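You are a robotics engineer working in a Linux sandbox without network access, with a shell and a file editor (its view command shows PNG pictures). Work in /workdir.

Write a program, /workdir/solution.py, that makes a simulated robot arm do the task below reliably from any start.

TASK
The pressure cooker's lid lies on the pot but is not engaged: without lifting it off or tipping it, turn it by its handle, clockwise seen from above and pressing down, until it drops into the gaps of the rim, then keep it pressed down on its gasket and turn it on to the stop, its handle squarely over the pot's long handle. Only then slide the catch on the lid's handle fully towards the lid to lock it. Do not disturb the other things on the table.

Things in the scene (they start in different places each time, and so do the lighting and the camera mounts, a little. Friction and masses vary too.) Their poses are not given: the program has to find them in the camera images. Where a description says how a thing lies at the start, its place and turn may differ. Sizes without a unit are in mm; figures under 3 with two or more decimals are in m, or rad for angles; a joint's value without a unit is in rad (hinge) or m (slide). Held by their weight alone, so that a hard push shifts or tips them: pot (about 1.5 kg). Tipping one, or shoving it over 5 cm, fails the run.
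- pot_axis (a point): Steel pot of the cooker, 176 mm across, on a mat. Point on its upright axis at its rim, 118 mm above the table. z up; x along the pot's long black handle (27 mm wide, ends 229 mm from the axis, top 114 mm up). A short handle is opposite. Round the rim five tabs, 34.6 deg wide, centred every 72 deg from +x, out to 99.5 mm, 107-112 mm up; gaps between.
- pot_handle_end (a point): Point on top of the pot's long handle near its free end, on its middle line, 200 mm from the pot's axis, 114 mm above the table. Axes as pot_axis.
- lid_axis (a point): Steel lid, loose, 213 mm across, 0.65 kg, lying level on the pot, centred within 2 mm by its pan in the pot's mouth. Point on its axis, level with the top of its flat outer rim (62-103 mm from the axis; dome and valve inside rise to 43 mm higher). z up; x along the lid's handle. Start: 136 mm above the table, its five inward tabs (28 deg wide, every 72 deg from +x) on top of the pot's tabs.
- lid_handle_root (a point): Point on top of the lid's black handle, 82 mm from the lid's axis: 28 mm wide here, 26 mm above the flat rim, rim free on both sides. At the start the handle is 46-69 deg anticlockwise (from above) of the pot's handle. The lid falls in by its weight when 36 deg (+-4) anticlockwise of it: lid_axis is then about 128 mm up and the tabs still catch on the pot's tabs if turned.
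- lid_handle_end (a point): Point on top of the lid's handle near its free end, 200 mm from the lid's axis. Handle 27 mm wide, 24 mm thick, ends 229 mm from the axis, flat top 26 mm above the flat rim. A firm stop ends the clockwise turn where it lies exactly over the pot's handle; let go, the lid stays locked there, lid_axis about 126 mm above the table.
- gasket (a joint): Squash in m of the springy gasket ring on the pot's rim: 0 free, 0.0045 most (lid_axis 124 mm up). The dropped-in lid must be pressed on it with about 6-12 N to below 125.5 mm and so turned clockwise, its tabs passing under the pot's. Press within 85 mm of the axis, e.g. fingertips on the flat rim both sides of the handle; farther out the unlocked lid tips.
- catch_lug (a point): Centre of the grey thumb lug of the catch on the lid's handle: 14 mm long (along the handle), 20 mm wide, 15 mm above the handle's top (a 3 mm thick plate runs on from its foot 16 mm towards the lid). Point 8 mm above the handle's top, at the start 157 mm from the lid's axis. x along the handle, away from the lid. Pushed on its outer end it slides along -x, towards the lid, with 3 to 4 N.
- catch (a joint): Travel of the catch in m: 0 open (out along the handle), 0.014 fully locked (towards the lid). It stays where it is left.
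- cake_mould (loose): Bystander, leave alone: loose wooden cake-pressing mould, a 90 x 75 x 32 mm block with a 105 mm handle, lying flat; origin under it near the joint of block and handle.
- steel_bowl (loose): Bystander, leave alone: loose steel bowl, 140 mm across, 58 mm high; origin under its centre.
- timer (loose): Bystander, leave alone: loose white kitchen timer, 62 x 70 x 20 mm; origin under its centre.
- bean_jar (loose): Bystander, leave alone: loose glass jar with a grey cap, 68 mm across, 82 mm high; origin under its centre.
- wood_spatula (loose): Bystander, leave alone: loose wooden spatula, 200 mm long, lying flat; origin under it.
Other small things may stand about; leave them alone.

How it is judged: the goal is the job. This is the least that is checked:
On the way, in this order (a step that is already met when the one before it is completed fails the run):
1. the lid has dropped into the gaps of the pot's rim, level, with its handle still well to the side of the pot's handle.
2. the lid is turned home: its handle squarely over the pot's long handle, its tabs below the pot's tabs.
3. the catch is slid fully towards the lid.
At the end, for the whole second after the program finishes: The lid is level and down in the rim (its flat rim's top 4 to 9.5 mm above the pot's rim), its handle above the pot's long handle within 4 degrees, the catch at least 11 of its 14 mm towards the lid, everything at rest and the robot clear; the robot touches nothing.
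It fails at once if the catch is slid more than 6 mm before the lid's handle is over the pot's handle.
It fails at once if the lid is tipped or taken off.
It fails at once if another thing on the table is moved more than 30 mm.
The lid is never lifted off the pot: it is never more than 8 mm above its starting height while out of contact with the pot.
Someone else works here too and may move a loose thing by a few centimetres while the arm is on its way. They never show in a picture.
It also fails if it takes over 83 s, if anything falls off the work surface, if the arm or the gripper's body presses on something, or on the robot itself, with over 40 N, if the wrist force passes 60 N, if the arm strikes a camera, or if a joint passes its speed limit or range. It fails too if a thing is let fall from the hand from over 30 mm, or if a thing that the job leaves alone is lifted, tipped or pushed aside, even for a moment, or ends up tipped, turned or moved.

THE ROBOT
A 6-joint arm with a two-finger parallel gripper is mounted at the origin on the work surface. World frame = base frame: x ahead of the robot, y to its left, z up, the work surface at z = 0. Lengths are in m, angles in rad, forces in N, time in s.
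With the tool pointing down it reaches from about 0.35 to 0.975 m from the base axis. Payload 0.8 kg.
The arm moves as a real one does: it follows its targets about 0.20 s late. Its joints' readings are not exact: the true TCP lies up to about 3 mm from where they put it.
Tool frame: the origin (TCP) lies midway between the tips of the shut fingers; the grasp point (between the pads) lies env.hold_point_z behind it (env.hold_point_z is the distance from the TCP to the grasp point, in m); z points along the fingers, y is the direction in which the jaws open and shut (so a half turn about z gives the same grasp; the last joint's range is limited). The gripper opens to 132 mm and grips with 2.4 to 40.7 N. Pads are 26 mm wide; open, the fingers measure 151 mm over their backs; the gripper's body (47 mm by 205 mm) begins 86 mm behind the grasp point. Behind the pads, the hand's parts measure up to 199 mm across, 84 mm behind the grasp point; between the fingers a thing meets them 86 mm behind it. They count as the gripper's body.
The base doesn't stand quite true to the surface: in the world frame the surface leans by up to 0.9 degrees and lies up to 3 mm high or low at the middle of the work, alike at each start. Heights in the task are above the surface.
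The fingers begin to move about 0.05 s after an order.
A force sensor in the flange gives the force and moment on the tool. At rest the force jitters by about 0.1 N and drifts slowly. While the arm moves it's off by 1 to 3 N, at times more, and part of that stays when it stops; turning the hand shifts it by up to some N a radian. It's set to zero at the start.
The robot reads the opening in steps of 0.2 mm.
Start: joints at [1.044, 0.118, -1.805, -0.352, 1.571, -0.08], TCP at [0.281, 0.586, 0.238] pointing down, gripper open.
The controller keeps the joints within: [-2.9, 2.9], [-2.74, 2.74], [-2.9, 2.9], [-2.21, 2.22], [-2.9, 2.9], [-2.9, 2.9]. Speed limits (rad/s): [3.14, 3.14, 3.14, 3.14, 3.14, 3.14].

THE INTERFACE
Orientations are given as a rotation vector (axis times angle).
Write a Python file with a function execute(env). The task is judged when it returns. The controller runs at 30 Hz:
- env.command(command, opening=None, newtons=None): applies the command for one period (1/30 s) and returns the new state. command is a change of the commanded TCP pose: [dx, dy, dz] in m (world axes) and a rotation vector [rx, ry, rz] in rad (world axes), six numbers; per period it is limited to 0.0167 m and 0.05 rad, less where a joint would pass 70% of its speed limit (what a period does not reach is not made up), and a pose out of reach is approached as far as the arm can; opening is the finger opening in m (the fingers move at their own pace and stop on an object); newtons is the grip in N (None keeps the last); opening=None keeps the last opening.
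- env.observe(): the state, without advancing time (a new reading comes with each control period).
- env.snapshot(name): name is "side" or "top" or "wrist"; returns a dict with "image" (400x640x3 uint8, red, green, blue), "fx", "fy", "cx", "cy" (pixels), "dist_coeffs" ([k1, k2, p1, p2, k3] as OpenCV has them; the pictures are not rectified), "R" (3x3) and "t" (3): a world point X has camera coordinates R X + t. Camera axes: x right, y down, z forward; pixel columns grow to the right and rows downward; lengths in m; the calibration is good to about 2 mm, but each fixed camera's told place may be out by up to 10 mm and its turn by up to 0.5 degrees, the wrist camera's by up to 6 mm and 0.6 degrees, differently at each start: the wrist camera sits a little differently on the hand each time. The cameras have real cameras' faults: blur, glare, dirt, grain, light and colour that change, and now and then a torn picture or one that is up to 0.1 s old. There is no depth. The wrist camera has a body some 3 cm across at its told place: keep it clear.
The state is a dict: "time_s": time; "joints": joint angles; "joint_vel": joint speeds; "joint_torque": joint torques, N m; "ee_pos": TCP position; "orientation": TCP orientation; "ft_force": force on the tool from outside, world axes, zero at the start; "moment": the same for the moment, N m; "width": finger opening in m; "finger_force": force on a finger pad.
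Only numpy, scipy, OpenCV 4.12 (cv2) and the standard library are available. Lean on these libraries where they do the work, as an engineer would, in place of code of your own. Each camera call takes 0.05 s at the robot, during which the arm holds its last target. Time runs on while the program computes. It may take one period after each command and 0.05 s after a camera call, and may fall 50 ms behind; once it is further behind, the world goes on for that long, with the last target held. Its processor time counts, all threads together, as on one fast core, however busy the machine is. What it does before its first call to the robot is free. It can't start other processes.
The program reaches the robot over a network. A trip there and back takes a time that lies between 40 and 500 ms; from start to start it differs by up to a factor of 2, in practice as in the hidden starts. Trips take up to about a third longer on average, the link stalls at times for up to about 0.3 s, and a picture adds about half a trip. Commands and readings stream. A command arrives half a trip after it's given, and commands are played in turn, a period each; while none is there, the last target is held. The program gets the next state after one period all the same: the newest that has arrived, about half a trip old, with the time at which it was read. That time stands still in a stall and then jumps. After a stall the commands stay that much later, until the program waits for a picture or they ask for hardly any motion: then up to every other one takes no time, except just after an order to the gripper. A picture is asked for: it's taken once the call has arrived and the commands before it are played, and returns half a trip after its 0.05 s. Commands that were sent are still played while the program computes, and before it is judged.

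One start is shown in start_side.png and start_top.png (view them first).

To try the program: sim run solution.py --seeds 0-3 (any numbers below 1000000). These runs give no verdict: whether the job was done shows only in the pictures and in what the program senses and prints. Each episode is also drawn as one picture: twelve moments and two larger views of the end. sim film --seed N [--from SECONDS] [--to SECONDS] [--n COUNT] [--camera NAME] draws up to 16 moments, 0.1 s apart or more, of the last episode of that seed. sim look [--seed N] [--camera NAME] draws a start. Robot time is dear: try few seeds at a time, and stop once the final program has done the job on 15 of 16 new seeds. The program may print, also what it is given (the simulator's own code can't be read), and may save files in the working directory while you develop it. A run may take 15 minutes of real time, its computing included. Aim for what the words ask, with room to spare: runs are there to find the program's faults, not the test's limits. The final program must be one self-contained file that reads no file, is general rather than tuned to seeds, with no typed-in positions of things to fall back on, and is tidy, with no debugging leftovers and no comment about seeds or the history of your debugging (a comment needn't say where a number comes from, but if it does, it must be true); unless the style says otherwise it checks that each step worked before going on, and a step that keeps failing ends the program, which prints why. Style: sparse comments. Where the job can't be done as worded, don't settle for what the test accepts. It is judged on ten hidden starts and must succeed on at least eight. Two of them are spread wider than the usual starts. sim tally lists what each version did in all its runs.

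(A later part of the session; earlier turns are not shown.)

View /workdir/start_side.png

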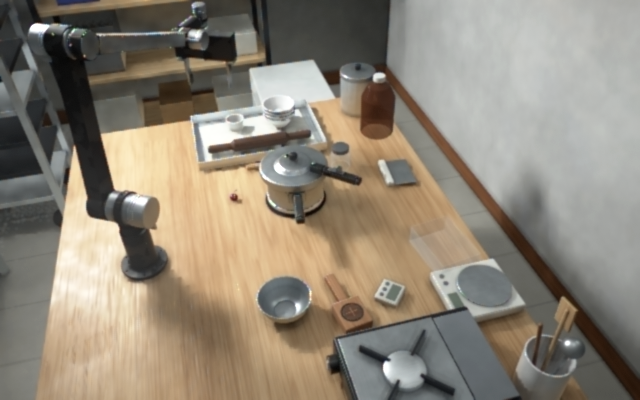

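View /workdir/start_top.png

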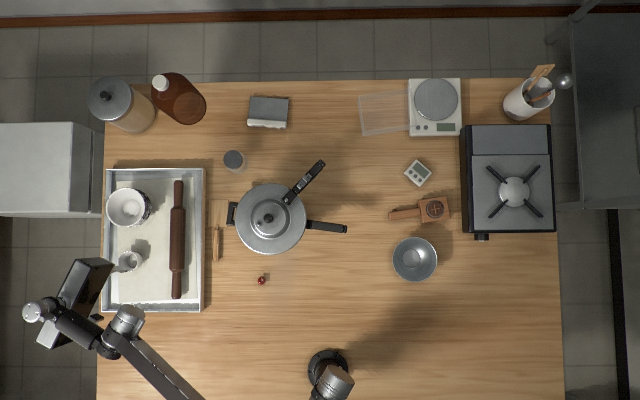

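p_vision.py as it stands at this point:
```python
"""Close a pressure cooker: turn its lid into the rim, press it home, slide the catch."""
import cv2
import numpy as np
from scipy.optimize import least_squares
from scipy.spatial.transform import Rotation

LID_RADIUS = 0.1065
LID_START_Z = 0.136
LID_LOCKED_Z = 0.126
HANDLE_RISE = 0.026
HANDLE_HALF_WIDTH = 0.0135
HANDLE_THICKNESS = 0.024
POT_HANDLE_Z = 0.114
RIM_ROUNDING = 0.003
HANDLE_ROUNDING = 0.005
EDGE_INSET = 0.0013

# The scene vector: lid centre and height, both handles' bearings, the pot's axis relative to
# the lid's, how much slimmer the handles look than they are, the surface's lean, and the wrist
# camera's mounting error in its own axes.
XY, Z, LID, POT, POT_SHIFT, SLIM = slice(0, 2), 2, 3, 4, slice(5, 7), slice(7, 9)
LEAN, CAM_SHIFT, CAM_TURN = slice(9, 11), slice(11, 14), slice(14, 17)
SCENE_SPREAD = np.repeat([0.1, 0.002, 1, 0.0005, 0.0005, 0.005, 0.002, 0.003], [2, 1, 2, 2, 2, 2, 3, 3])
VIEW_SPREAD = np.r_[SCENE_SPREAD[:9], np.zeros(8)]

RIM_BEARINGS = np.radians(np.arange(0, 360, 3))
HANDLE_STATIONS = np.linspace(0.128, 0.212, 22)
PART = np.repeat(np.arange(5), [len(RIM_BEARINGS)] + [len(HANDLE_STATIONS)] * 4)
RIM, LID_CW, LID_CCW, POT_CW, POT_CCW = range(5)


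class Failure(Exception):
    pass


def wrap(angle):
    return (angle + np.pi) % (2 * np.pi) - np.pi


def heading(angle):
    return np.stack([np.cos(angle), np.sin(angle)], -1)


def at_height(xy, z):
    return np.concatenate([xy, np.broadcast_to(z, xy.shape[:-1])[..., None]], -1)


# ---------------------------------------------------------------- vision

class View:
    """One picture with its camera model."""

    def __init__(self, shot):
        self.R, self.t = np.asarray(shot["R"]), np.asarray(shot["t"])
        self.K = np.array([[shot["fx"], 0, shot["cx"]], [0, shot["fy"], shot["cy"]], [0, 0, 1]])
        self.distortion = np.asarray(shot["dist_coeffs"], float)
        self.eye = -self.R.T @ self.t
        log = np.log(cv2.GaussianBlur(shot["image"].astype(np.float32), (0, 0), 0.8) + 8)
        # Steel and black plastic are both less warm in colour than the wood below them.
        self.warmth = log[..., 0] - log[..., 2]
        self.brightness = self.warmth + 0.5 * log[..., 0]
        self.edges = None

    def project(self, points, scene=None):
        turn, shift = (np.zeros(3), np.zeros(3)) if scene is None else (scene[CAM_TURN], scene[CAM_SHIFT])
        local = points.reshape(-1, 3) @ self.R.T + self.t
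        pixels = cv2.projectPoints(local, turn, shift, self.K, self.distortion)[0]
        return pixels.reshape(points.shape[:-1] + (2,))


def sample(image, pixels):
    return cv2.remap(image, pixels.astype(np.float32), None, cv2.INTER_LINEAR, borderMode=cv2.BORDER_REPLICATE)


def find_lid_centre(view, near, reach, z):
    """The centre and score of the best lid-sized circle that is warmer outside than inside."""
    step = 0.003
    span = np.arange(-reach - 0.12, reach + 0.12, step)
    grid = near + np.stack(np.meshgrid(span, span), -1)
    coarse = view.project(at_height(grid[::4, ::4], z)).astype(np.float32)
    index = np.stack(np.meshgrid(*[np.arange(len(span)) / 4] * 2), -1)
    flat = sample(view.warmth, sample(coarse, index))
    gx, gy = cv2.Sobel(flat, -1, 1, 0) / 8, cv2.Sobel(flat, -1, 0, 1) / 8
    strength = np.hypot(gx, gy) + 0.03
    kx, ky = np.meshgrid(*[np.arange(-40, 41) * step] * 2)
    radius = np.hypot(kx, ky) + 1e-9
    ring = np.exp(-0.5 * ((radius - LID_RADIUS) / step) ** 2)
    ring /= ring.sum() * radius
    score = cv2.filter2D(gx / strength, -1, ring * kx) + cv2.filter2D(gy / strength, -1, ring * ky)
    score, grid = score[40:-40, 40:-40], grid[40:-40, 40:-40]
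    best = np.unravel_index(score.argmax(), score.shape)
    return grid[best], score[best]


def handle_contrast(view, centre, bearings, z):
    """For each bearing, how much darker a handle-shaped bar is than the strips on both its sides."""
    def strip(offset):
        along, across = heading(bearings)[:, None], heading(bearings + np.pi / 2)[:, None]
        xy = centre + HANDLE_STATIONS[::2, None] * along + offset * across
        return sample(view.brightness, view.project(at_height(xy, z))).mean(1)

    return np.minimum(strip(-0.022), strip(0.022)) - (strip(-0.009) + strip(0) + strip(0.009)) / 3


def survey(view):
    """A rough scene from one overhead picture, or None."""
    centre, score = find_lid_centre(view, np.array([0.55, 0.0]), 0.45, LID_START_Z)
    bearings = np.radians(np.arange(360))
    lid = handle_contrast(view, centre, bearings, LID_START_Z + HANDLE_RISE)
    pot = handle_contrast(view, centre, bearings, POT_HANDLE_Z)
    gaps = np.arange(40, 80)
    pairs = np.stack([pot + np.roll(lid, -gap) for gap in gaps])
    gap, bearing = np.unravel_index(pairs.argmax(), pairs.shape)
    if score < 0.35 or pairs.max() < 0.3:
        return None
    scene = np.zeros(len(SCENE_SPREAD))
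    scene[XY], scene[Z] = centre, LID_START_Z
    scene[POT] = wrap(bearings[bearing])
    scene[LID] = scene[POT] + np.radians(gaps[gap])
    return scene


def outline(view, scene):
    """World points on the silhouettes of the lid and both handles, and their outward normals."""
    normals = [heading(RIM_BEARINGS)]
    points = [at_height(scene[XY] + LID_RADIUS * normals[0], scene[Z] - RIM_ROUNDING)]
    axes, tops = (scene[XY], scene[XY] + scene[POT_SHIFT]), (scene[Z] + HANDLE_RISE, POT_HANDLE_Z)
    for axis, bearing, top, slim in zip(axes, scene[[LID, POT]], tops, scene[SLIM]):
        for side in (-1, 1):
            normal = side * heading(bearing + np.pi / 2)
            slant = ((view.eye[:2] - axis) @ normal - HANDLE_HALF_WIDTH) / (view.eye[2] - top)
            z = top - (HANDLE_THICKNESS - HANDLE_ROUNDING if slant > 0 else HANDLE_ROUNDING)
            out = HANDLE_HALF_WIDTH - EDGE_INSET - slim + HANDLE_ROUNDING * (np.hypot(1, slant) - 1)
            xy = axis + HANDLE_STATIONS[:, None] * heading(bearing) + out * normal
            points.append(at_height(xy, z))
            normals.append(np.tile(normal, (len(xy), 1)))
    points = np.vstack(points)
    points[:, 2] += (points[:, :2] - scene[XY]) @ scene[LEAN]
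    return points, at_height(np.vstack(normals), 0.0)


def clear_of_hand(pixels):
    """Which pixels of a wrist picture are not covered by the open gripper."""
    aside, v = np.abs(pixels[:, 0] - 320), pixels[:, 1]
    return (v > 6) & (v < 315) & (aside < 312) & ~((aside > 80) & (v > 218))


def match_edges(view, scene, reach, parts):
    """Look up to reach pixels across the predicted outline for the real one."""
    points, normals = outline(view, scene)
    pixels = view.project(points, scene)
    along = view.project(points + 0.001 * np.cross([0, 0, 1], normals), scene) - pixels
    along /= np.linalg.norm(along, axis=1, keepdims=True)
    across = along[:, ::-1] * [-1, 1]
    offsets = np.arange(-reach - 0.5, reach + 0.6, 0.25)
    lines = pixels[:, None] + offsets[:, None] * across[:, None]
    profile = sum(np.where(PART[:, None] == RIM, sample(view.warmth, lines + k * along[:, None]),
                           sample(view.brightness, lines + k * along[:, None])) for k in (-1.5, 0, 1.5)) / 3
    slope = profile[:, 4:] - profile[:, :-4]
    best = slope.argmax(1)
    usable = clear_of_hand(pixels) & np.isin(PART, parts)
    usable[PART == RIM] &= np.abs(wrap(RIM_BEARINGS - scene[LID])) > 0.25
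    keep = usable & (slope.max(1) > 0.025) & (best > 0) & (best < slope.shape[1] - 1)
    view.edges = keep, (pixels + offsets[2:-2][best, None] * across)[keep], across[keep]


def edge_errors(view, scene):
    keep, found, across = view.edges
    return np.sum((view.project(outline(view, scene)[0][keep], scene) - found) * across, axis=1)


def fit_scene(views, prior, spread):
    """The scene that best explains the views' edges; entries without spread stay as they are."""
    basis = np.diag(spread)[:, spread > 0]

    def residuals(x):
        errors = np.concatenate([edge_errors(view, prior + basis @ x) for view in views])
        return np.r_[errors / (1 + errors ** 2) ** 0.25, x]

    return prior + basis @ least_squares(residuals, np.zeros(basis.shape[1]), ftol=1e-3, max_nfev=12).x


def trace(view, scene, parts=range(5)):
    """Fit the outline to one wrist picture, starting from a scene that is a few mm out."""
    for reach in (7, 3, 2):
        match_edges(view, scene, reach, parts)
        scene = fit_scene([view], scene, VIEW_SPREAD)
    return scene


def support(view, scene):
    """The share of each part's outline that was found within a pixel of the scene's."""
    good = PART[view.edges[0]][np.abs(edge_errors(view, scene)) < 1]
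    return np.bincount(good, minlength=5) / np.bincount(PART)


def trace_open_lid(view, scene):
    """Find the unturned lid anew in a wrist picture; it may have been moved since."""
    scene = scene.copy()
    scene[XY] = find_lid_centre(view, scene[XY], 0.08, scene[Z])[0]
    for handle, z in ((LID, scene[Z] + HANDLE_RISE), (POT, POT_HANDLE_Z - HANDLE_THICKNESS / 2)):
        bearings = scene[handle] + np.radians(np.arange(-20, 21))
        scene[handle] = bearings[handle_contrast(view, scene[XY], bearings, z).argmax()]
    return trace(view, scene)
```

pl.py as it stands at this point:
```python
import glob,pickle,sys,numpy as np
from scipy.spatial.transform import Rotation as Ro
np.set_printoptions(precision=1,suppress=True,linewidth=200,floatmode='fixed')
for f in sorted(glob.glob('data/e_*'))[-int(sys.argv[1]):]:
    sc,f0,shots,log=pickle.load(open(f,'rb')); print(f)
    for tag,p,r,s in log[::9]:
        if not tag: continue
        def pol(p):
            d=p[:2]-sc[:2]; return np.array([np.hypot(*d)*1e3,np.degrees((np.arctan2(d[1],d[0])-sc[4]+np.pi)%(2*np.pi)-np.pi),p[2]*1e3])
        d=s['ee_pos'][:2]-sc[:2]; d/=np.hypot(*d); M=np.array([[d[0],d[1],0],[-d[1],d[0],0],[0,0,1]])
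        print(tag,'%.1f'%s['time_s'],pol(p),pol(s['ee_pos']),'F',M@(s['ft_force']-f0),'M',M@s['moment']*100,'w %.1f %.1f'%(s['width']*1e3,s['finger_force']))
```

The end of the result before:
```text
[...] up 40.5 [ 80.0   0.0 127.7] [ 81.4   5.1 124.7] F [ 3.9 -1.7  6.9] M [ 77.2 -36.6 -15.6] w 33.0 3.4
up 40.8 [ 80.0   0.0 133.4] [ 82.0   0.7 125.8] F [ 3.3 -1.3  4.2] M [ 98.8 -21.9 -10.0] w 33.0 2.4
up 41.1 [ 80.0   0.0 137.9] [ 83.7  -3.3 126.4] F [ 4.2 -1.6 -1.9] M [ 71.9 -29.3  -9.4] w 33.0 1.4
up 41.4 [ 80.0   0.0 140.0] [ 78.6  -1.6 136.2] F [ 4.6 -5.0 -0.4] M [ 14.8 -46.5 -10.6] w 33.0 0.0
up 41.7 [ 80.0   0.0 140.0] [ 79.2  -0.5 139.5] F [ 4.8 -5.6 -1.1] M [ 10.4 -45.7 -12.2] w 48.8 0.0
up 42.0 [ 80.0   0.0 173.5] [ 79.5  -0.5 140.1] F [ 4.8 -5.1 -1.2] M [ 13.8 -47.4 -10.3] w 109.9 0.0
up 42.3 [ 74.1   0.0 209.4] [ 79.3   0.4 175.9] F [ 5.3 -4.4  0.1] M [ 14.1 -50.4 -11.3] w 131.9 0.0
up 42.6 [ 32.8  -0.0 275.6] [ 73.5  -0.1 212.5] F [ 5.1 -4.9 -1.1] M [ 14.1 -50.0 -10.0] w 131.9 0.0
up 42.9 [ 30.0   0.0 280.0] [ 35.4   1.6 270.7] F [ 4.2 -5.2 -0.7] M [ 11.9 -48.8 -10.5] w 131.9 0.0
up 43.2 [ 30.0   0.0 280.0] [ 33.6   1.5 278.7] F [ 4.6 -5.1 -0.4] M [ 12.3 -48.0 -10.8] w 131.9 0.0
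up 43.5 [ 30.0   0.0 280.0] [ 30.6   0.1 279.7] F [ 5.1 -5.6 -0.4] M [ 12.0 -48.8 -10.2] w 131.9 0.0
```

```bash
cd /workdir; cat > pl2.py <<'E'
import glob,pickle,sys,numpy as np
from scipy.spatial.transform import Rotation as Ro
np.set_printoptions(precision=1,suppress=True,linewidth=220,floatmode='fixed')
for f in sorted(glob.glob('data/e_*'))[-int(sys.argv[1]):]:
    sc,f0,shots,log=pickle.load(open(f,'rb')); print(f)
    for tag,p,r,s in log[::24]:
        if not tag: continue
        d=s['ee_pos'][:2].copy(); rr=np.hypot(*d); d/=rr; M=np.array([[d[0],d[1],0],[-d[1],d[0],0],[0,0,1]])
        print(tag,'%.1f %.2f'%(s['time_s'],rr),'dp',M@(s['ee_pos']-p)*1e3,'dr',M@np.degrees((Ro.from_rotvec(s['orientation'])*Ro.from_rotvec(r).inv()).as_rotvec()),'F',M@(s['ft_force']-f0),'q',np.degrees(s['joints']),'tau',s['joint_torque'])
E
python3 pl2.py 2
python3 -c "
import glob,pickle,cv2,numpy as np
T=[]
for i,f in enumerate(sorted(glob.glob('data/e_*'))):
    S=[(np.clip(s['image'][:330,90:560,::-1]/np.percentile(s['image'],99),0,1)**.7*255).astype('u1') for s in pickle.load(open(f,'rb'))[2]]
    T.append(np.hstack(S[2:6]))
cv2.imwrite('m.png',np.vstack(T))"
```

View /workdir/m.png

```text
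data/e_215473938.pkl
touch 10.2 0.58 dp [ 0.2 -0.2  1.0] dr [-0.0 -0.0 -0.0] F [ 0.3 -0.4  0.2] q [  13.6    3.0 -120.0  -33.0   90.0    4.6] tau [-0.1 -6.2  6.4 -2.6 -0.1 -0.1]
touch 11.0 0.58 dp [ 0.1 -0.2  0.9] dr [-0.0 -0.0 -0.0] F [ 0.6 -0.3 -0.4] q [  13.6    3.2 -120.2  -33.4   90.0    4.6] tau [ 0.6 -6.3  6.7 -2.6 -0.1 -0.1]
touch 11.8 0.58 dp [ 0.1 -0.2  0.9] dr [-0.0 -0.0 -0.0] F [ 0.3 -0.7 -1.0] q [  13.6    3.4 -120.3  -33.7   90.0    4.6] tau [ 1.3 -6.3  6.7 -2.6 -0.1 -0.1]
touch 12.6 0.58 dp [ 0.1 -0.3  0.9] dr [-0.0 -0.0 -0.0] F [ 0.1 -0.7  0.4] q [  13.6    3.6 -120.5  -34.0   90.0    4.6] tau [ 1.9 -6.3  6.6 -2.6 -0.0 -0.1]
touch 13.4 0.58 dp [0.1 0.1 0.9] dr [-0.0 -0.0 -0.0] F [ 0.1 -0.6  0.4] q [  13.6    3.8 -120.6  -34.4   90.0    4.6] tau [ 1.3 -6.3  6.6 -2.6  0.1 -0.1]
touch 14.2 0.58 dp [0.1 0.2 0.9] dr [-0.0 -0.0 -0.0] F [ 0.6  0.1 -0.2] q [  13.6    4.0 -120.7  -34.7   90.0    4.6] tau [ 0.8 -6.4  6.6 -2.6  0.1 -0.1]
touch 15.0 0.58 dp [1.0 0.1 2.0] dr [-0.1 -0.2 -0.0] F [-2.0  0.2  3.5] q [  13.6    4.2 -120.8  -35.1   90.0    4.6] tau [ 0.2 -4.7  5.6 -2.4  0.1 -0.1]
touch 15.8 0.58 dp [1.4 0.0 2.0] dr [-0.1 -0.3 -0.0] F [-2.5  0.3  6.0] q [  13.6    4.2 -120.8  -35.2   89.9    4.6] tau [-0.2 -3.6  4.7 -1.9  0.1 -0.1]
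turn1 16.6 0.58 dp [2.1 3.3 1.7] dr [-0.1 -0.3  2.4] F [-2.9  0.1  5.8] q [  13.6    4.2 -120.8  -35.2   89.9    4.6] tau [-1.6 -4.7  4.3 -1.9  0.1  0.1]
turn1 17.4 0.58 dp [4.7 8.8 1.7] dr [ 0.9 -0.6  2.2] F [0.9 1.7 6.7] q [  13.1    4.2 -120.8  -35.5   91.0    9.1] tau [ -2.8 -10.7   2.8  -0.1  -0.2   0.2]
turn1 18.2 0.58 dp [4.8 8.4 1.0] dr [ 0.8 -0.5  2.2] F [0.9 1.4 7.2] q [  12.5    4.0 -121.0  -35.4   90.9   13.2] tau [ -2.7 -11.5   2.9  -0.1  -0.2   0.2]
turn1 19.0 0.57 dp [4.6 8.1 0.4] dr [ 0.8 -0.4  2.2] F [1.4 1.5 5.5] q [  11.8    3.6 -121.4  -35.3   90.9   17.4] tau [ -2.6 -12.0   3.0  -0.1  -0.2   0.2]
turn1 19.8 0.56 dp [-4.0  0.2 -5.0] dr [-0.1  0.7  0.2] F [-1.2  0.7 -1.4] q [  10.9    3.1 -122.3  -34.7   89.9   21.5] tau [ -1.9 -16.7   9.0  -2.7  -0.0   0.1]
press 20.8 0.57 dp [ 0.0 -0.3  1.3] dr [-0.0 -0.0 -0.0] F [-1.3  0.2 -0.4] q [  10.9    3.0 -122.0  -35.0   90.0   21.7] tau [ -1.1 -14.3  13.6  -2.6   0.1   0.1]
press 21.6 0.57 dp [ 1.2 -0.4  2.9] dr [-0.1 -0.2 -0.0] F [-0.8  0.6 -0.3] q [  10.9    3.1 -122.0  -35.3   90.0   21.7] tau [-0.4 -6.1 10.6 -2.6  0.1  0.1]
press 22.4 0.57 dp [ 0.5 -0.3  1.4] dr [-0.0 -0.0 -0.0] F [-0.8  0.6  0.0] q [  10.9    3.5 -122.2  -35.7   90.0   21.7] tau [ 0.2 -6.2  6.5 -2.6  0.1  0.1]
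press 23.2 0.57 dp [ 0.2 -0.2  1.1] dr [-0.0 -0.0 -0.0] F [-1.3  1.0  1.3] q [  10.9    3.7 -122.4  -36.0   90.0   21.7] tau [ 0.9 -5.9  6.4 -2.6  0.1  0.1]
press 24.0 0.57 dp [ 0.9 -0.2  1.9] dr [-0.0 -0.1  0.0] F [-2.2  1.0  3.1] q [  10.9    3.9 -122.4  -36.5   90.0   21.7] tau [ 1.5 -4.6  5.5 -2.4  0.0  0.2]
press 24.8 0.57 dp [ 1.5 -0.3  2.7] dr [-0.0 -0.2 -0.0] F [-3.1  1.6  6.0] q [  10.9    4.1 -122.5  -36.8   90.0   21.7] tau [ 1.8 -3.5  4.3 -2.0 -0.0  0.2]
press 25.6 0.57 dp [ 2.4 -0.2  4.1] dr [-0.1 -0.4 -0.0] F [-4.5  1.3  8.0] q [  10.9    4.3 -122.5  -37.2   89.9   21.7] tau [ 1.3 -2.6  3.8 -2.0 -0.0  0.1]
press 26.4 0.57 dp [2.9 0.0 5.3] dr [-0.2 -0.6  0.0] F [-7.6  1.7 12.9] q [  11.0    4.3 -122.6  -37.5   89.9   21.7] tau [ 1.1 -0.8  3.6 -2.1 -0.0  0.2]
press 27.1 0.57 dp [3.0 0.0 5.3] dr [-0.2 -0.6  0.0] F [-8.4  1.7 13.2] q [  11.0    4.3 -122.6  -37.5   89.9   21.7] tau [ 1.1 -0.6  3.6 -2.2 -0.0  0.1]
turn2 27.9 0.57 dp [5.0 3.1 5.4] dr [-0.2 -0.7  1.7] F [-6.0  2.2 12.1] q [  11.0    4.4 -122.6  -37.7   89.9   22.6] tau [-1.2 -3.3  3.1 -1.7 -0.0  0.3]
turn2 28.8 0.57 dp [8.8 6.7 5.9] dr [ 0.1 -1.1  2.1] F [-1.6  2.3 10.7] q [  10.7    4.4 -122.8  -38.2   90.2   25.9] tau [-2.9 -8.9  1.6 -0.7 -0.0  0.3]
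turn2 29.6 0.57 dp [9.2 6.0 6.3] dr [ 0.0 -1.1  2.1] F [-0.5  3.3 11.5] q [  10.2    4.0 -123.2  -38.3   90.1   29.4] tau [-2.6 -8.6  1.5 -0.7 -0.0  0.3]
turn2 30.4 0.57 dp [9.6 5.5 6.6] dr [-0.1 -1.2  2.1] F [-1.0  4.0 10.9] q [   9.7    3.6 -123.6  -38.4   90.1   32.9] tau [-2.5 -8.5  1.4 -0.6 -0.0  0.3]
turn2 31.2 0.56 dp [9.9 4.9 6.9] dr [-0.1 -1.2  2.1] F [-1.5  3.3 10.7] q [   9.2    3.1 -124.1  -38.5   90.0   36.4] tau [-2.3 -8.3  1.3 -0.6 -0.0  0.3]
turn2 32.0 0.56 dp [10.2  4.2  7.2] dr [-0.2 -1.2  2.1] F [-1.2  4.2 11.3] q [   8.7    2.7 -124.7  -38.6   89.9   40.0] tau [-2.3 -8.1  1.1 -0.5 -0.0  0.3]
turn2 32.8 0.55 dp [10.4  3.6  7.4] dr [-0.4 -1.2  2.1] F [-2.1  3.9 12.4] q [   8.3    2.1 -125.2  -38.6   89.8   43.5] tau [-2.3 -7.8  1.1 -0.5 -0.0  0.3]
turn2 33.6 0.55 dp [10.6  2.9  7.6] dr [-0.5 -1.3  2.0] F [-2.0  4.2 11.6] q [   7.9    1.6 -125.8  -38.7   89.7   47.1] tau [-2.2 -7.6  1.0 -0.5 -0.0  0.3]
turn2 34.4 0.55 dp [10.7  2.3  7.8] dr [-0.6 -1.3  2.1] F [-1.6  3.5 12.4] q [   7.5    1.0 -126.4  -38.7   89.5   50.7] tau [-2.2 -7.3  0.9 -0.4 -0.0  0.3]
turn2 35.2 0.54 dp [10.9  1.6  7.9] dr [-0.7 -1.3  2.0] F [-1.4  4.4 12.5] q [   7.1    0.4 -127.1  -38.8   89.4   54.3] tau [-2.1 -7.1  0.8 -0.4 -0.0  0.3]
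turn2 36.0 0.54 dp [9.2 0.4 7.9] dr [-0.7 -1.3  0.7] F [-2.0  4.4 12.1] q [   6.9    0.1 -127.4  -38.8   89.4   55.9] tau [-2.0 -7.0  0.8 -0.4 -0.0  0.3]
up 36.9 0.54 dp [ 5.5 -1.4  7.7] dr [-0.6 -1.3 -1.7] F [-3.6  3.6 14.5] q [   6.9    0.1 -127.3  -38.8   89.5   55.2] tau [ 0.6  0.7  5.1 -0.4 -0.0 -0.1]
up 37.7 0.54 dp [ 4.9 -1.0 -3.1] dr [-0.5 -0.9 -0.5] F [1.3 3.7 7.1] q [   6.9   -0.0 -127.1  -38.1   89.6   54.0] tau [ 0.6 -9.7  6.9  0.2 -0.0 -0.1]
up 38.5 0.53 dp [-2.4 -1.1 -5.5] dr [-0.1  0.4 -0.2] F [-1.9  3.7 -0.0] q [   6.7   -1.7 -126.6  -34.6   89.9   53.5] tau [  1.5 -14.1  13.4  -1.2   0.1  -0.1]
up 39.3 0.53 dp [ -1.4   0.6 -43.8] dr [ 0.1  0.3 -0.0] F [-2.0  4.9 -1.7] q [   6.8   -2.9 -125.7  -32.6   90.1   53.5] tau [  1.4 -15.9  15.2  -1.4  -0.1  -0.1]
up 40.1 0.51 dp [ 3.6  1.0 -6.3] dr [ 0.0 -0.3  0.7] F [-2.5  5.0  0.2] q [  11.5  -13.9 -118.4  -14.8   90.0   57.4] tau [ 0.7 -9.7 14.3 -1.1  0.0  0.1]
data/e_215480007.pkl
touch 11.9 0.63 dp [ 0.0 -0.1  0.8] dr [-0.0  0.0 -0.0] F [ 0.7  0.2 -0.1] q [ -14.5   10.1 -112.1  -32.2   90.0   44.8] tau [-1.1 -8.2  6.8 -2.6 -0.1 -0.1]
touch 12.7 0.63 dp [ 0.0 -0.1  0.9] dr [-0.0  0.0 -0.0] F [-0.2  0.5 -0.2] q [ -14.5   10.3 -112.2  -32.6   90.0   44.8] tau [-0.9 -8.2  6.7 -2.6 -0.1 -0.1]
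touch 13.5 0.63 dp [ 0.0 -0.1  0.9] dr [-0.0  0.0 -0.0] F [-0.4  0.4 -0.1] q [ -14.5   10.5 -112.4  -32.9   90.0   44.8] tau [-0.8 -8.2  6.7 -2.6 -0.1 -0.0]
touch 14.3 0.63 dp [ 0.0 -0.1  0.9] dr [-0.0  0.0 -0.0] F [-0.4  0.3 -0.1] q [ -14.5   10.7 -112.5  -33.2   90.0   44.8] tau [-0.6 -8.3  6.7 -2.6 -0.1 -0.1]
touch 15.1 0.63 dp [ 0.0 -0.1  0.9] dr [-0.0  0.0 -0.0] F [-0.6 -0.1  0.1] q [ -14.5   10.9 -112.6  -33.5   90.0   44.8] tau [-0.4 -8.3  6.7 -2.6 -0.1 -0.1]
touch 15.9 0.63 dp [ 0.6 -0.2  2.0] dr [-0.0 -0.1  0.3] F [-2.6  1.0  3.1] q [ -14.5   11.0 -112.7  -33.8   90.0   44.5] tau [-0.3 -6.7  6.1 -2.6 -0.0  0.1]
touch 16.7 0.63 dp [1.4 0.0 1.9] dr [ 0.0 -0.3  0.1] F [-4.0  0.6  6.5] q [ -14.5   11.1 -112.7  -34.0   90.1   44.7] tau [-0.2 -5.1  4.9 -2.0 -0.1  0.2]
turn1 17.5 0.63 dp [3.3 1.7 1.7] dr [ 0.1 -0.3  1.6] F [-4.3 -0.1  6.0] q [ -14.5   11.1 -112.7  -34.0   90.1   45.0] tau [-0.9 -6.9  4.8 -2.0 -0.1  0.2]
turn1 18.3 0.63 dp [6.2 5.2 0.9] dr [ 0.0 -0.5  2.1] F [ 3.1 -1.3  5.6] q [ -14.6   10.7 -113.2  -34.4   90.1   49.2] tau [ -1.6 -14.6   2.8   0.0  -0.1   0.1]
turn1 19.1 0.62 dp [3.1 3.3 0.6] dr [ 0.4 -0.2  1.7] F [3.8 0.5 5.4] q [ -15.3    9.7 -114.3  -34.2   90.4   53.8] tau [ -2.5 -14.5   2.5   0.3  -0.5   0.1]
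turn1 19.9 0.62 dp [2.7 1.5 0.3] dr [ 0.1 -0.1  1.7] F [2.6 1.4 5.6] q [ -15.7    9.0 -115.1  -34.2   90.1   58.1] tau [ -3.0 -13.8   2.3   0.4  -0.8   0.1]
turn1 20.7 0.61 dp [ 2.3  0.7 -0.1] dr [-0.0  0.0  1.7] F [2.8 1.1 5.7] q [ -16.0    8.2 -116.0  -34.2   90.0   62.6] tau [ -2.8 -13.5   2.2   0.1  -0.7   0.1]
turn1 21.5 0.59 dp [-5.5 -3.7 -7.9] dr [-0.4  1.5  2.1] F [-3.7 -1.2  1.4] q [ -16.5    7.5 -117.4  -33.4   89.4   66.5] tau [ -1.6 -16.0   6.4  -2.3   0.0   0.1]
press 22.6 0.60 dp [-0.9 -1.4 -0.8] dr [-0.3  0.1 -0.0] F [-2.4 -2.1 -0.8] q [ -16.4    7.0 -117.4  -34.3   89.7   69.4] tau [  1.5 -18.0   9.8  -2.7   0.1   0.1]
press 23.4 0.60 dp [-0.3 -1.3  1.8] dr [-0.1 -0.1 -0.2] F [-3.3 -2.3 -0.8] q [ -16.5    7.0 -117.5  -34.5   90.0   69.4] tau [  1.6 -11.7  11.0  -3.0   0.1  -0.1]
press 24.1 0.60 dp [ 1.2 -1.1  3.4] dr [-0.2 -0.2 -0.0] F [-4.0 -2.8  0.1] q [ -16.4    7.2 -117.4  -34.9   89.8   69.4] tau [ 1.8 -6.7  9.4 -2.8  0.3 -0.1]
press 25.0 0.60 dp [0.1 1.3 1.5] dr [ 0.2 -0.0  0.1] F [-2.4 -2.0 -0.3] q [ -16.3    7.5 -117.6  -35.1   90.2   69.3] tau [ 1.2 -7.3  6.6 -2.6 -0.1  0.0]
press 25.8 0.60 dp [0.1 0.5 1.7] dr [ 0.0 -0.0  0.1] F [-3.1 -2.2  0.6] q [ -16.3    7.7 -117.7  -35.5   90.0   69.3] tau [-0.4 -7.1  6.5 -2.6 -0.1  0.1]
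press 26.6 0.60 dp [0.6 0.5 2.4] dr [ 0.0 -0.1  0.2] F [-4.8 -3.0  3.5] q [ -16.3    7.9 -117.8  -35.8   90.0   69.2] tau [-1.6 -5.7  5.8 -2.5 -0.1  0.1]
press 27.4 0.60 dp [1.3 0.7 3.2] dr [ 0.0 -0.2  0.1] F [-5.5 -2.0  6.2] q [ -16.3    8.1 -117.9  -36.2   90.1   69.3] tau [-1.6 -4.2  4.6 -2.1 -0.1  0.1]
press 28.2 0.60 dp [1.6 0.8 4.5] dr [-0.1 -0.3  0.2] F [-9.2 -2.1  9.9] q [ -16.2    8.2 -118.0  -36.5   89.9   69.3] tau [-1.6 -2.8  4.5 -2.2 -0.1  0.1]
press 29.0 0.60 dp [3.0 0.9 6.2] dr [-0.7 -0.5  0.6] F [-9.8 -1.2 13.4] q [ -16.0    8.3 -117.9  -36.9   89.4   69.1] tau [-1.6 -1.8  3.9 -2.1 -0.1  0.1]
press 29.8 0.60 dp [3.3 0.9 6.2] dr [-0.8 -0.6  0.7] F [-10.8  -1.8  14.4] q [ -16.0    8.4 -117.9  -37.0   89.3   69.0] tau [-1.6 -1.0  3.5 -2.1 -0.0  0.1]
turn2 30.6 0.60 dp [6.7 1.7 6.1] dr [-0.8 -0.6  3.1] F [-11.0  -2.1  15.0] q [ -16.0    8.4 -118.0  -37.1   89.2   69.1] tau [-2.0 -3.6  3.1 -2.0 -0.0  0.4]
turn2 31.4 0.60 dp [11.9  0.9  6.2] dr [-0.7 -1.3  2.6] F [ 0.2 -2.6  8.6] q [ -16.2    8.2 -118.4  -37.9   89.4   73.4] tau [ -1.4 -11.5   1.5  -0.4   0.1   0.1]
turn2 32.2 0.60 dp [13.7  0.0  7.2] dr [-0.2 -1.7  2.3] F [-0.1 -2.4  8.3] q [ -16.7    7.6 -119.2  -38.5   90.0   77.2] tau [ -1.4 -11.7   1.5  -0.3   0.0   0.1]
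turn2 33.0 0.59 dp [14.2 -0.6  7.8] dr [-0.2 -1.7  2.4] F [-0.7 -2.5  9.0] q [ -16.8    6.9 -120.0  -38.7   90.0   81.0] tau [ -1.4 -11.2   1.3  -0.3   0.0   0.2]
turn2 33.8 0.59 dp [14.4 -1.4  8.4] dr [-0.3 -1.8  2.5] F [-0.6 -2.8  9.8] q [ -16.9    6.3 -120.8  -38.9   89.9   84.9] tau [ -1.4 -10.5   1.1  -0.3   0.0   0.2]
turn2 34.6 0.58 dp [14.6 -2.5  8.8] dr [-0.5 -1.8  2.5] F [-1.8 -3.1 10.7] q [ -16.9    5.6 -121.6  -39.0   89.7   88.8] tau [-1.4 -9.9  1.0 -0.3  0.0  0.2]
turn2 35.4 0.58 dp [14.8 -3.6  9.2] dr [-0.7 -1.8  2.6] F [-2.8 -4.1 10.4] q [ -16.9    4.9 -122.4  -39.2   89.5   92.7] tau [-1.2 -9.3  0.9 -0.3  0.0  0.3]
turn2 36.2 0.57 dp [14.8 -4.7  9.4] dr [-0.8 -1.9  2.7] F [-3.3 -3.4 12.2] q [ -16.9    4.2 -123.1  -39.3   89.4   96.7] tau [-0.7 -8.7  0.8 -0.3  0.0  0.3]
turn2 37.0 0.57 dp [14.6 -5.7  9.6] dr [-0.8 -1.9  2.6] F [-4.6 -3.0 11.7] q [ -16.9    3.5 -123.9  -39.3   89.4  100.7] tau [ 0.3 -8.1  0.8 -0.4  0.0  0.4]
turn2 37.8 0.56 dp [14.4 -6.7  9.6] dr [-0.8 -1.8  2.6] F [-5.9 -3.4 12.5] q [ -16.8    2.8 -124.6  -39.4   89.4  104.8] tau [ 1.7 -7.7  0.8 -0.5  0.0  0.4]
turn2 38.6 0.56 dp [11.5 -5.9  9.6] dr [-0.8 -1.8  0.4] F [-5.4 -4.1 12.4] q [ -16.7    2.3 -125.1  -39.4   89.3  107.6] tau [ 1.5 -7.5  0.8 -0.5  0.0  0.4]
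up 39.6 0.56 dp [ 7.5 -4.0  9.4] dr [-0.4 -1.9 -2.0] F [-6.3 -2.6 13.4] q [ -16.9    2.3 -125.1  -39.4   89.8  106.7] tau [ 0.4 -0.1  4.8 -0.3  0.0 -0.1]
up 40.4 0.56 dp [ 7.3 -3.7 -1.3] dr [-0.3 -1.4 -1.2] F [-3.0 -2.8  8.1] q [ -16.9    2.4 -124.8  -38.7   89.9  105.9] tau [  0.2 -10.2   6.2   0.4   0.0  -0.2]
up 41.2 0.54 dp [ -6.6  -1.6 -11.7] dr [-0.4  1.1 -0.1] F [-4.7 -3.5 -2.4] q [ -16.7    0.9 -124.8  -34.6   89.5  105.0] tau [  1.8 -16.9  14.4  -1.2   0.2   0.1]
up 42.0 0.55 dp [ -0.5   0.7 -33.4] dr [0.0 0.1 0.0] F [-6.4 -2.7 -1.2] q [ -16.6    0.2 -124.0  -34.1   90.0  105.0] tau [ -0.1 -16.2  14.2  -1.3  -0.1  -0.1]
up 42.8 0.56 dp [ -5.0 -16.1 -23.7] dr [-0.2 -0.1 -0.1] F [-5.8 -1.6 -0.0] q [ -13.3   -5.6 -113.6  -18.1   89.8  108.4] tau [  1.4 -13.6  14.3  -1.1   0.0   0.1]
up 43.6 0.57 dp [-0.1 -0.1 -0.1] dr [ 0.0  0.0 -0.0] F [-7.4 -3.0 -0.3] q [ -11.7   -5.9 -110.8  -14.9   90.0  109.8] tau [  1.5 -13.1  15.5  -1.2  -0.0   0.1]
```

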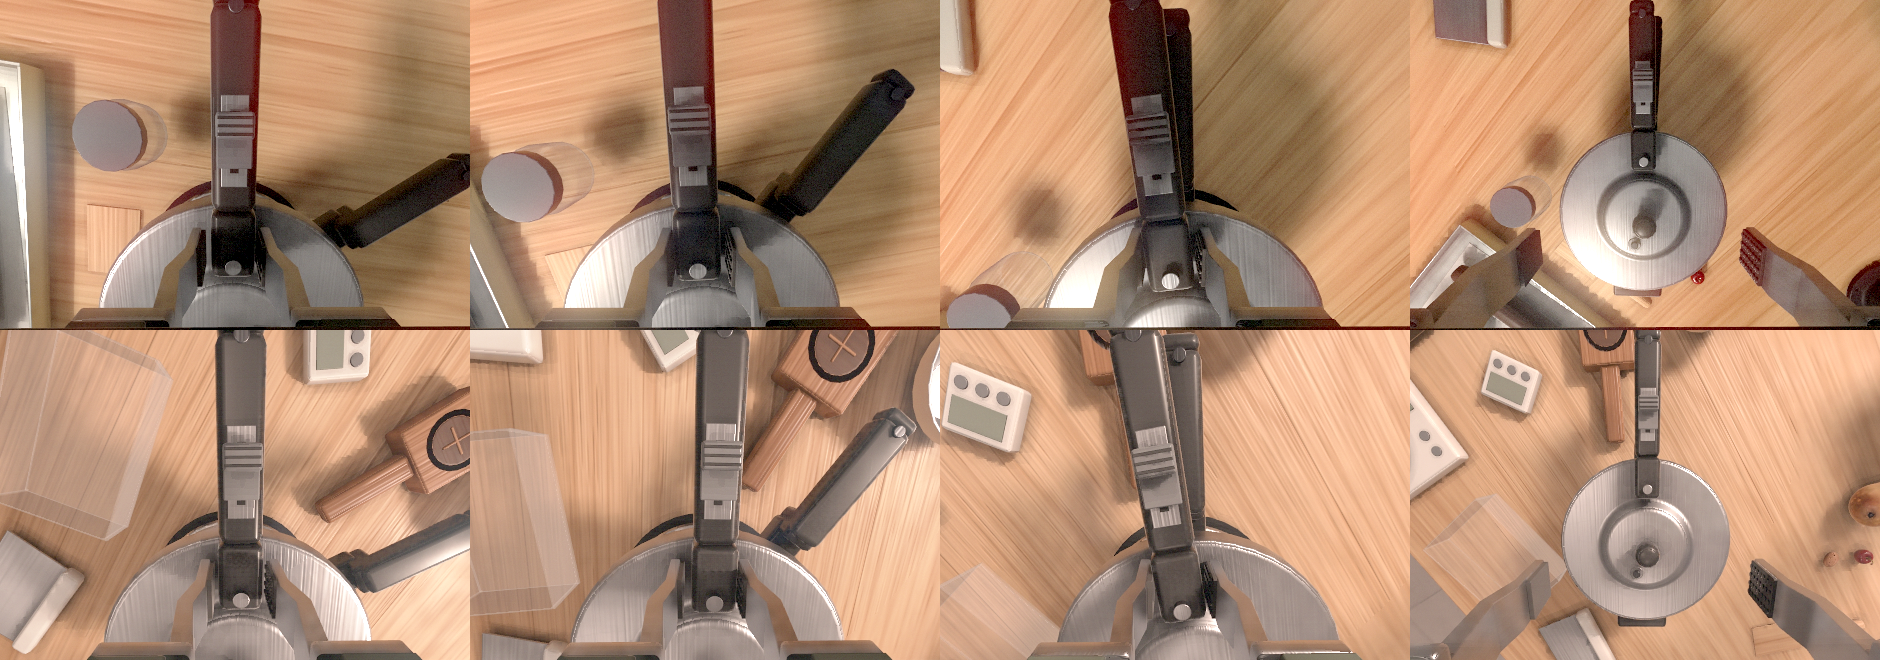

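```bash
cd /workdir; cat > p_motion.py <<'E'


# ---------------------------------------------------------------- arm

def tool_down(yaw, tilt=np.zeros(3)):
    return Rotation.from_rotvec(tilt) * Rotation.from_euler("xz", [np.pi, yaw])


class Arm:
    """Keeps track of the commanded pose, since the robot only takes changes of it."""

    def __init__(self, env):
        self.env = env
        self.state = env.observe()
        self.forces = deque([self.state["ft_force"]], maxlen=5)
        self.zero = np.zeros(3)
        self.adopt_measured_pose()

    def adopt_measured_pose(self):
        self.position, self.rotation = self.tcp, Rotation.from_rotvec(self.state["orientation"])

    @property
    def tcp(self):
        return np.array(self.state["ee_pos"])

    @property
    def force(self):
        return np.mean(self.forces, axis=0) - self.zero

    def tare(self):
        self.zero = np.mean(self.forces, axis=0)

    def step(self, position, rotation, **grip):
        change = np.r_[position - self.position, (rotation * self.rotation.inv()).as_rotvec()]
        self.state = self.env.command(change, **grip)
        self.position, self.rotation = position, rotation
        self.forces.append(self.state["ft_force"])

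    def hold(self, seconds, **grip):
        for _ in range(max(1, round(seconds / DT))):
            self.step(self.position, self.rotation, **grip)

    def move(self, position, rotation=None, speed=0.3, seconds=0.4, force_limit=np.inf):
        """Move smoothly in a straight line; False if it was cut short by an upward force."""
        start, start_rotation = self.position, self.rotation
        turn = np.zeros(3) if rotation is None else (rotation * start_rotation.inv()).as_rotvec()
        seconds = max(seconds, 1.5 * np.linalg.norm(position - start) / speed,
                      1.5 * np.linalg.norm(turn) / TURN_SPEED)
        for u in np.linspace(0, 1, int(seconds / DT) + 2)[1:]:
            u = u * u * (3 - 2 * u)
            self.step(start + u * (position - start), Rotation.from_rotvec(u * turn) * start_rotation)
            if self.force[2] > force_limit:
                return False
        return True

    def rise_to(self, z):
        self.move(np.r_[self.position[:2], max(z, self.position[2])], speed=0.15)

    def look(self):
        self.hold(0.5)
        view = View(self.env.snapshot("wrist"))
        self.hold(DT)
        return view


class LidGrip:
    """The fingertips on the lid's rim either side of its handle, commanded about the lid's axis."""

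    def __init__(self, arm, scene):
        self.arm, self.centre, self.home = arm, scene[XY], scene[POT]
        self.angle = self.yaw = scene[LID] - self.home
        self.z, self.load = HOVER_Z, 0.0
        x, y = self.centre + GRIP_RADIUS * heading(self.home)
        self.flip = np.pi * (np.arctan2(y, x) - self.home > WRIST_RANGE)

    def pose(self):
        xy = self.centre + GRIP_RADIUS * heading(self.home + self.angle)
        xy = xy - SAG_OUT * self.load * xy / np.linalg.norm(xy)
        # Leaning the hand puts the load on the fingertips' inner corners, where it cannot tip the lid.
        tilt = GRIP_LEAN * np.r_[heading(self.home + self.yaw - np.pi / 2), 0]
        return np.r_[xy, self.z - SAG_UP * self.load], tool_down(self.home + self.yaw + self.flip, tilt)

    def measured_angle(self):
        x, y = self.arm.tcp[:2] - self.centre
        return wrap(np.arctan2(y, x) - self.home)

    def resistance(self):
        return self.arm.force[:2] @ heading(self.home + self.measured_angle() + np.pi / 2)

    def lower_to_contact(self, lowest):
        """Go down until the rim is felt and return its height."""
        while self.arm.force[2] < TOUCH_FORCE:
            if self.z < lowest:
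                raise Failure("the fingertips did not meet the lid's rim")
            self.z -= 0.004 * DT
            self.arm.step(*self.pose())
        touched = self.arm.tcp[2]
        self.z = touched - 0.001
        self.arm.move(*self.pose())
        return touched

    def set_load(self, load, seconds):
        self.load = load
        self.arm.move(*self.pose(), seconds=seconds)

    def advance(self, rate):
        """One period of turning clockwise at rate while trimming the downward force."""
        self.angle -= rate * DT
        self.yaw += (self.measured_angle() - rate * YAW_LEAD - self.yaw) * DT / 0.3
        self.z += np.clip(FORCE_GAIN * (self.arm.force[2] - self.load), -0.002, 0.002) * DT
        self.arm.step(*self.pose())

    def release(self):
        """Take the load off without moving the hand, let go and rise clear of the handle."""
        self.arm.hold(0.3)
        self.angle = self.yaw = self.measured_angle()
        self.z = self.arm.tcp[2] + 0.001
        self.set_load(min(self.load, LIGHT_PRESS), 1.0)
        self.arm.hold(0.4, opening=APPROACH_OPENING, newtons=15)
        self.z += 0.006
        self.set_load(0, 0.5)
        self.arm.rise_to(HOVER_Z)
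        self.arm.hold(DT, opening=FULL_OPENING)


# ---------------------------------------------------------------- task

def view_pose(scene, yaw):
    return np.r_[scene[XY] + 0.03 * heading(scene[LID]), VIEW_Z], tool_down(yaw)


def survey_table(env):
    for _ in range(5):
        scene = survey(View(env.snapshot("top")))
        if scene is not None:
            return scene
    raise Failure("the cooker was not found in the top camera's pictures")


def measure_cooker(arm, rough):
    """Fit the scene to two wrist views a quarter turn apart, which separates out the camera's own error."""
    views = []
    for yaw in (rough[LID] + np.pi / 2, rough[LID]):
        arm.move(*view_pose(rough, yaw))
        views.append(arm.look())
        arm.adopt_measured_pose()
        guess = trace_open_lid(views[-1], rough)
    guess[Z:] = rough[Z], guess[LID], guess[POT], *np.zeros(len(guess) - POT - 1)
    scene = fit_scene(views, guess, SCENE_SPREAD)
    first, second = (support(view, scene) for view in views)
    agree = min(first[RIM], second[RIM]) > 0.35 and np.abs(scene[CAM_SHIFT]).max() < 0.012
    handles = min(second[LID_CW] + second[LID_CCW], second[POT_CW] + second[POT_CCW]) > 0.6
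    return scene, agree and handles


def still_there(arm, scene):
    view = arm.look()
    seen = trace(view, scene)
    return support(view, seen)[RIM] > 0.1 and np.linalg.norm(seen[XY] - scene[XY]) < 0.004


def straddle(grip, rim_z):
    """Lower the fingers either side of the handle and onto the rim; its height, or None if blocked."""
    arm = grip.arm
    arm.hold(0.4, opening=APPROACH_OPENING, newtons=5)
    arm.tare()
    grip.z = rim_z + 0.009
    if not arm.move(*grip.pose(), speed=0.05, force_limit=6):
        arm.rise_to(HOVER_Z)
        arm.hold(DT, opening=FULL_OPENING)
        return None
    arm.hold(0.4)
    arm.hold(0.7, opening=LOOSE_OPENING)
    arm.tare()
    return grip.lower_to_contact(rim_z - 0.014)


def reach_handle(arm):
    scene = survey_table(arm.env)
    for _ in range(3):
        arm.rise_to(VIEW_Z)
        scene, trusted = measure_cooker(arm, scene)
        if not trusted:
            print("The wrist views disagree; measuring again.")
            continue
        grip = LidGrip(arm, scene)
        if grip.flip:
            arm.move(*view_pose(scene, scene[LID] + np.pi / 2))
        arm.move(*grip.pose())
        rim_z = straddle(grip, scene[Z]) if still_there(arm, scene) else None
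        if rim_z is not None:
            return scene, grip, rim_z
        print("The lid is not where it was measured; measuring again.")
        if grip.flip:
            arm.rise_to(VIEW_Z)
    raise Failure("could not get the fingers onto the lid's rim")


def drop_lid(grip, rim_z):
    """Turn the lid, lightly pressed, into the gaps and follow it down."""
    arm = grip.arm
    for target in DROP_ANGLE - np.radians([0, 3]):
        grip.set_load(LIGHT_PRESS, 0.4)
        while grip.measured_angle() > target + np.radians(1.5) and arm.tcp[2] > rim_z - 0.003:
            if grip.angle < target - np.radians(14) or grip.resistance() > JAM_FORCE:
                raise Failure("the lid will not turn towards the gaps")
            grip.advance(np.clip(0.5 * (grip.measured_angle() - target), SLOW_TURN, FAST_TURN))
        grip.angle = grip.yaw = target
        grip.z = rim_z - 0.002
        grip.set_load(0, 0.6)
        arm.hold(0.6)
        depth = rim_z - grip.lower_to_contact(rim_z - 0.022)
        print(f"Turned to {np.degrees(grip.measured_angle()):.1f} deg; the lid is {depth * 1000:.1f} mm lower.")
        if depth > 0.005:
            return
    raise Failure("the lid did not drop into the gaps")


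def turn_until_blocked(grip):
    """Turn clockwise until the hand stalls against a rising force; the angle where it did."""
    history = deque(maxlen=round(STALL_TRAVEL / SLOW_TURN / DT))
    while True:
        angle, resistance = grip.measured_angle(), grip.resistance()
        history.append((angle, resistance))
        then, resistance_then = history[0]
        stalled = then - angle < STALL_TRAVEL / 3 and resistance - resistance_then > STOP_FORCE
        if (stalled and angle < HOME_TOLERANCE) or resistance > JAM_FORCE:
            return angle
        if angle < -2 * HOME_TOLERANCE or grip.angle < angle - np.radians(20):
            raise Failure("no stop was felt where the pot's handle is")
        grip.advance(np.clip(0.6 * angle, SLOW_TURN, FAST_TURN))


def turn_home(grip, rim_z):
    """Hold the handle, squash the gasket and turn to the stop; the rim's height there."""
    arm = grip.arm
    arm.hold(0.6, opening=0.02, newtons=HANDLE_GRIP)
    for press in FIRM_PRESSES:
        grip.z -= GASKET_TRAVEL
        grip.set_load(press, 1.5)
        for _ in range(round(1.0 / DT)):
            grip.advance(0)
        if abs(arm.state["width"] - 2 * HANDLE_HALF_WIDTH) > 0.006:
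            raise Failure("the lid's handle is not between the fingers")
        depth = rim_z - arm.tcp[2]
        print(f"Pressing with {arm.force[2]:.1f} N; the lid is {depth * 1000:.1f} mm lower.")
        if depth < SQUASHED_DEPTH:
            continue
        angle = turn_until_blocked(grip)
        print(f"Blocked at {np.degrees(angle):.1f} deg by {grip.resistance():.1f} N.")
        if angle < HOME_TOLERANCE:
            return arm.tcp[2]
        grip.angle = angle + np.radians(2)
    raise Failure("the lid's tabs would not pass under the pot's")


def inspect_lid(arm, scene):
    """Measure the released lid's centre and bearing."""
    arm.move(*view_pose(scene, max(scene[LID], np.arctan2(scene[1], scene[0]) - WRIST_RANGE)))
    for _ in range(4):
        view = arm.look()
        seen = trace(view, scene, parts=(RIM, LID_CW, LID_CCW))
        found = support(view, seen)
        if found[RIM] > 0.3 and found[LID_CW] + found[LID_CCW] > 0.6:
            return seen
    raise Failure("the lid could not be made out after turning it")


def close_lid(arm):
    """Get the lid turned home; the scene then, and the height of the lid's handle."""
    scene, grip, rim_z = reach_handle(arm)
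    print(f"Lid at {np.round(scene[XY], 3)}, {np.degrees(scene[LID] - scene[POT]):.1f} deg from home.")
    drop_lid(grip, rim_z)
    scene[Z] += LID_LOCKED_Z - LID_START_Z
    for last_try in (False, True):
        turn_home(grip, rim_z)
        grip.release()
        scene[LID] = scene[POT] + grip.angle
        scene = inspect_lid(arm, scene)
        short = scene[LID] - scene[POT]
        print(f"Released; the handle is {np.degrees(short):.1f} deg from home.")
        if short < np.radians(2):
            return scene, rim_z + LID_LOCKED_Z - LID_START_Z + HANDLE_RISE
        if last_try:
            break
        grip = LidGrip(arm, scene)
        if grip.flip:
            arm.move(*view_pose(scene, scene[LID] + np.pi / 2))
        arm.move(*grip.pose())
        if straddle(grip, scene[Z]) is None:
            break
    raise Failure("the lid's handle is not over the pot's handle")


def slide_catch(arm, scene, handle_z):
    """Push the lug with one closing finger, so that the grip force limits the push on the pot."""
    along = heading(scene[LID])
    spot = scene[XY] + CATCH_HAND_RADIUS * along
    wide, narrow = 2 * (np.array([LUG_OPEN + 0.008, LUG_LOCKED - 0.009]) - CATCH_HAND_RADIUS)
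    arm.hold(DT, opening=wide)
    arm.move(np.r_[spot, HOVER_Z], tool_down(scene[LID] + np.pi / 2))
    arm.hold(0.5)
    arm.tare()
    if not arm.move(np.r_[spot, handle_z + 0.006], speed=0.04, force_limit=5):
        raise Failure("the fingers met something on the way down to the catch")
    arm.hold(0.5)
    for newtons in CATCH_GRIPS:
        for opening in np.linspace(wide, narrow, round(2.0 / DT)):
            arm.hold(DT, opening=opening, newtons=newtons)
        arm.hold(1.2)
        finger = (arm.tcp[:2] - scene[XY]) @ along + arm.state["width"] / 2
        print(f"Catch pushed {(LUG_OPEN - finger) * 1000:.1f} mm with {arm.force[:2] @ along:.1f} N.")
        arm.hold(0.5, opening=wide)
        if abs(finger - LUG_LOCKED) < 0.0025:
            return
    raise Failure("the catch did not reach the end of its travel")


def execute(env):
    arm = Arm(env)
    try:
        scene, handle_z = close_lid(arm)
        slide_catch(arm, scene, handle_z)
        print("The lid is closed and locked.")
    except Failure as failure:
        print(f"Stopped: {failure}.")
        arm.hold(0.4, opening=max(APPROACH_OPENING, arm.state["width"]), newtons=15)
    arm.rise_to(VIEW_Z)
    arm.hold(0.5)
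E
python3 - <<'E'
s=open('p_vision.py').read()
s=s.replace('import cv2\n','from collections import deque\n\nimport cv2\n')
s=s.replace('''EDGE_INSET = 0.0013
''','''EDGE_INSET = 0.0013
DROP_ANGLE = np.radians(36)
GASKET_TRAVEL = 0.003
SQUASHED_DEPTH = 0.010
LUG_OPEN, LUG_LOCKED = 0.164, 0.150  # the lug's outer face, from the lid's axis

DT = 1 / 30
TURN_SPEED = 1.3
WRIST_RANGE = np.radians(150)
SAG_OUT, SAG_UP = 0.0007, 0.0006  # how far the arm gives per newton of pressing down
FORCE_GAIN = 0.00025
YAW_LEAD = 0.8
VIEW_Z, HOVER_Z = 0.28, 0.195
FULL_OPENING, APPROACH_OPENING, LOOSE_OPENING = 0.132, 0.055, 0.032
GRIP_RADIUS = 0.081
GRIP_LEAN = np.radians(3.5)
HANDLE_GRIP = 8
TOUCH_FORCE, LIGHT_PRESS, FIRM_PRESSES = 2.5, 3.0, (14.0, 18.0)
SLOW_TURN, FAST_TURN = np.radians([3, 7])
STALL_TRAVEL, HOME_TOLERANCE = np.radians([3, 3])
STOP_FORCE, JAM_FORCE = 3.0, 16.0
CATCH_HAND_RADIUS = 0.128
CATCH_GRIPS = (4.0, 7.0)
''')
open('p_vision.py','w').write(s)
E
cat > p_dbg.py <<'E'

import pickle,time,sys
_exec=execute
class Rec:
    def __init__(s,env): s.env=env; s.log=[]; s.shots=[]
    def observe(s): return s.env.observe()
    def snapshot(s,n):
        r=s.env.snapshot(n); s.shots.append((n,s.env.observe(),r)); return r
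    def command(s,c,**k):
        st=s.env.command(c,**k); f=sys._getframe(1); arm=f.f_locals['self']; names=[]
        while f and f.f_code.co_name!='execute': names.append(f.f_code.co_name); f=f.f_back
        s.log.append(('/'.join(names[:0:-1][-3:]),arm.position+c[:3],arm.zero,st)); return st
_LG=LidGrip.__init__; SC=[]
def _i(self,arm,scene): SC.append(scene.copy()); _LG(self,arm,scene)
LidGrip.__init__=_i
def execute(env):
    r=Rec(env)
    try: _exec(r); r.snapshot('wrist'); r.snapshot('top')
    finally:
        n='data/r_%d.pkl'%(time.time()*1000%1e9); print(n)
        pickle.dump((SC,r.shots,r.log),open(n,'wb'))
E
cat > pl.py <<'E'
import glob,pickle,sys,numpy as np
from scipy.spatial.transform import Rotation as Ro
np.set_printoptions(precision=1,suppress=True,linewidth=200,floatmode='fixed')
SC,shots,log=pickle.load(open(sys.argv[1],'rb')); sc=SC[0]
t0,t1,k=[float(x) for x in sys.argv[2:5]]
for tag,p,f0,s in log[::int(k)]:
    if not t0<s['time_s']<t1: continue
    def pol(p):
        d=p[:2]-sc[:2]; return np.array([np.hypot(*d)*1e3,np.degrees((np.arctan2(d[1],d[0])-sc[4]+np.pi)%(2*np.pi)-np.pi),p[2]*1e3])
    d=s['ee_pos'][:2]-sc[:2]; d/=np.hypot(*d); M=np.array([[d[0],d[1],0],[-d[1],d[0],0],[0,0,1]])
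    R=M@Ro.from_rotvec(s['orientation']).as_matrix()
    print(tag[-26:],'%.1f'%s['time_s'],pol(p),pol(s['ee_pos']),'o',np.degrees([R[0,2],R[1,2],np.arctan2(R[1,0],R[0,0])]),'F',M@(s['ft_force']-f0),'w %.1f %.1f'%(s['width']*1e3,s['finger_force']))
E
cat p_vision.py p_motion.py > solution.py; cat solution.py p_dbg.py > dbg.py; sim run dbg.py --seeds 0-1
```

```text
seed 0: ran (41.44 s, 0.18 s of it while the program computed)
  peaks (forces smoothed over 0.04 s; joint_speed as a share of its limit): {'wrist_N': 16.43, 'joint_speed': 0.41}
  printed:
    Lid at [ 0.582 -0.039], 62.5 deg from home.
    Turned to 36.6 deg; the lid is 4.7 mm lower.
    Turned to 33.5 deg; the lid is 8.9 mm lower.
    Pressing with 16.7 N; the lid is 12.6 mm lower.
    Stopped: no stop was felt where the pot's handle is.
    data/r_215848797.pkl
seed 1: ran (37.03 s, 0.07 s of it while the program computed)
  peaks (forces smoothed over 0.04 s; joint_speed as a share of its limit): {'wrist_N': 14.16, 'joint_speed': 0.41}
  printed:
    Lid at [0.466 0.172], 55.5 deg from home.
    Turned to 36.2 deg; the lid is 9.3 mm lower.
    Pressing with 12.6 N; the lid is 12.0 mm lower.
    Stopped: no stop was felt where the pot's handle is.
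    data/r_215843996.pkl
seed 0 drawn, picture: /workdir/pics/film_19_0.png
seed 1 drawn, picture: /workdir/pics/film_19_1.png
2 run
```

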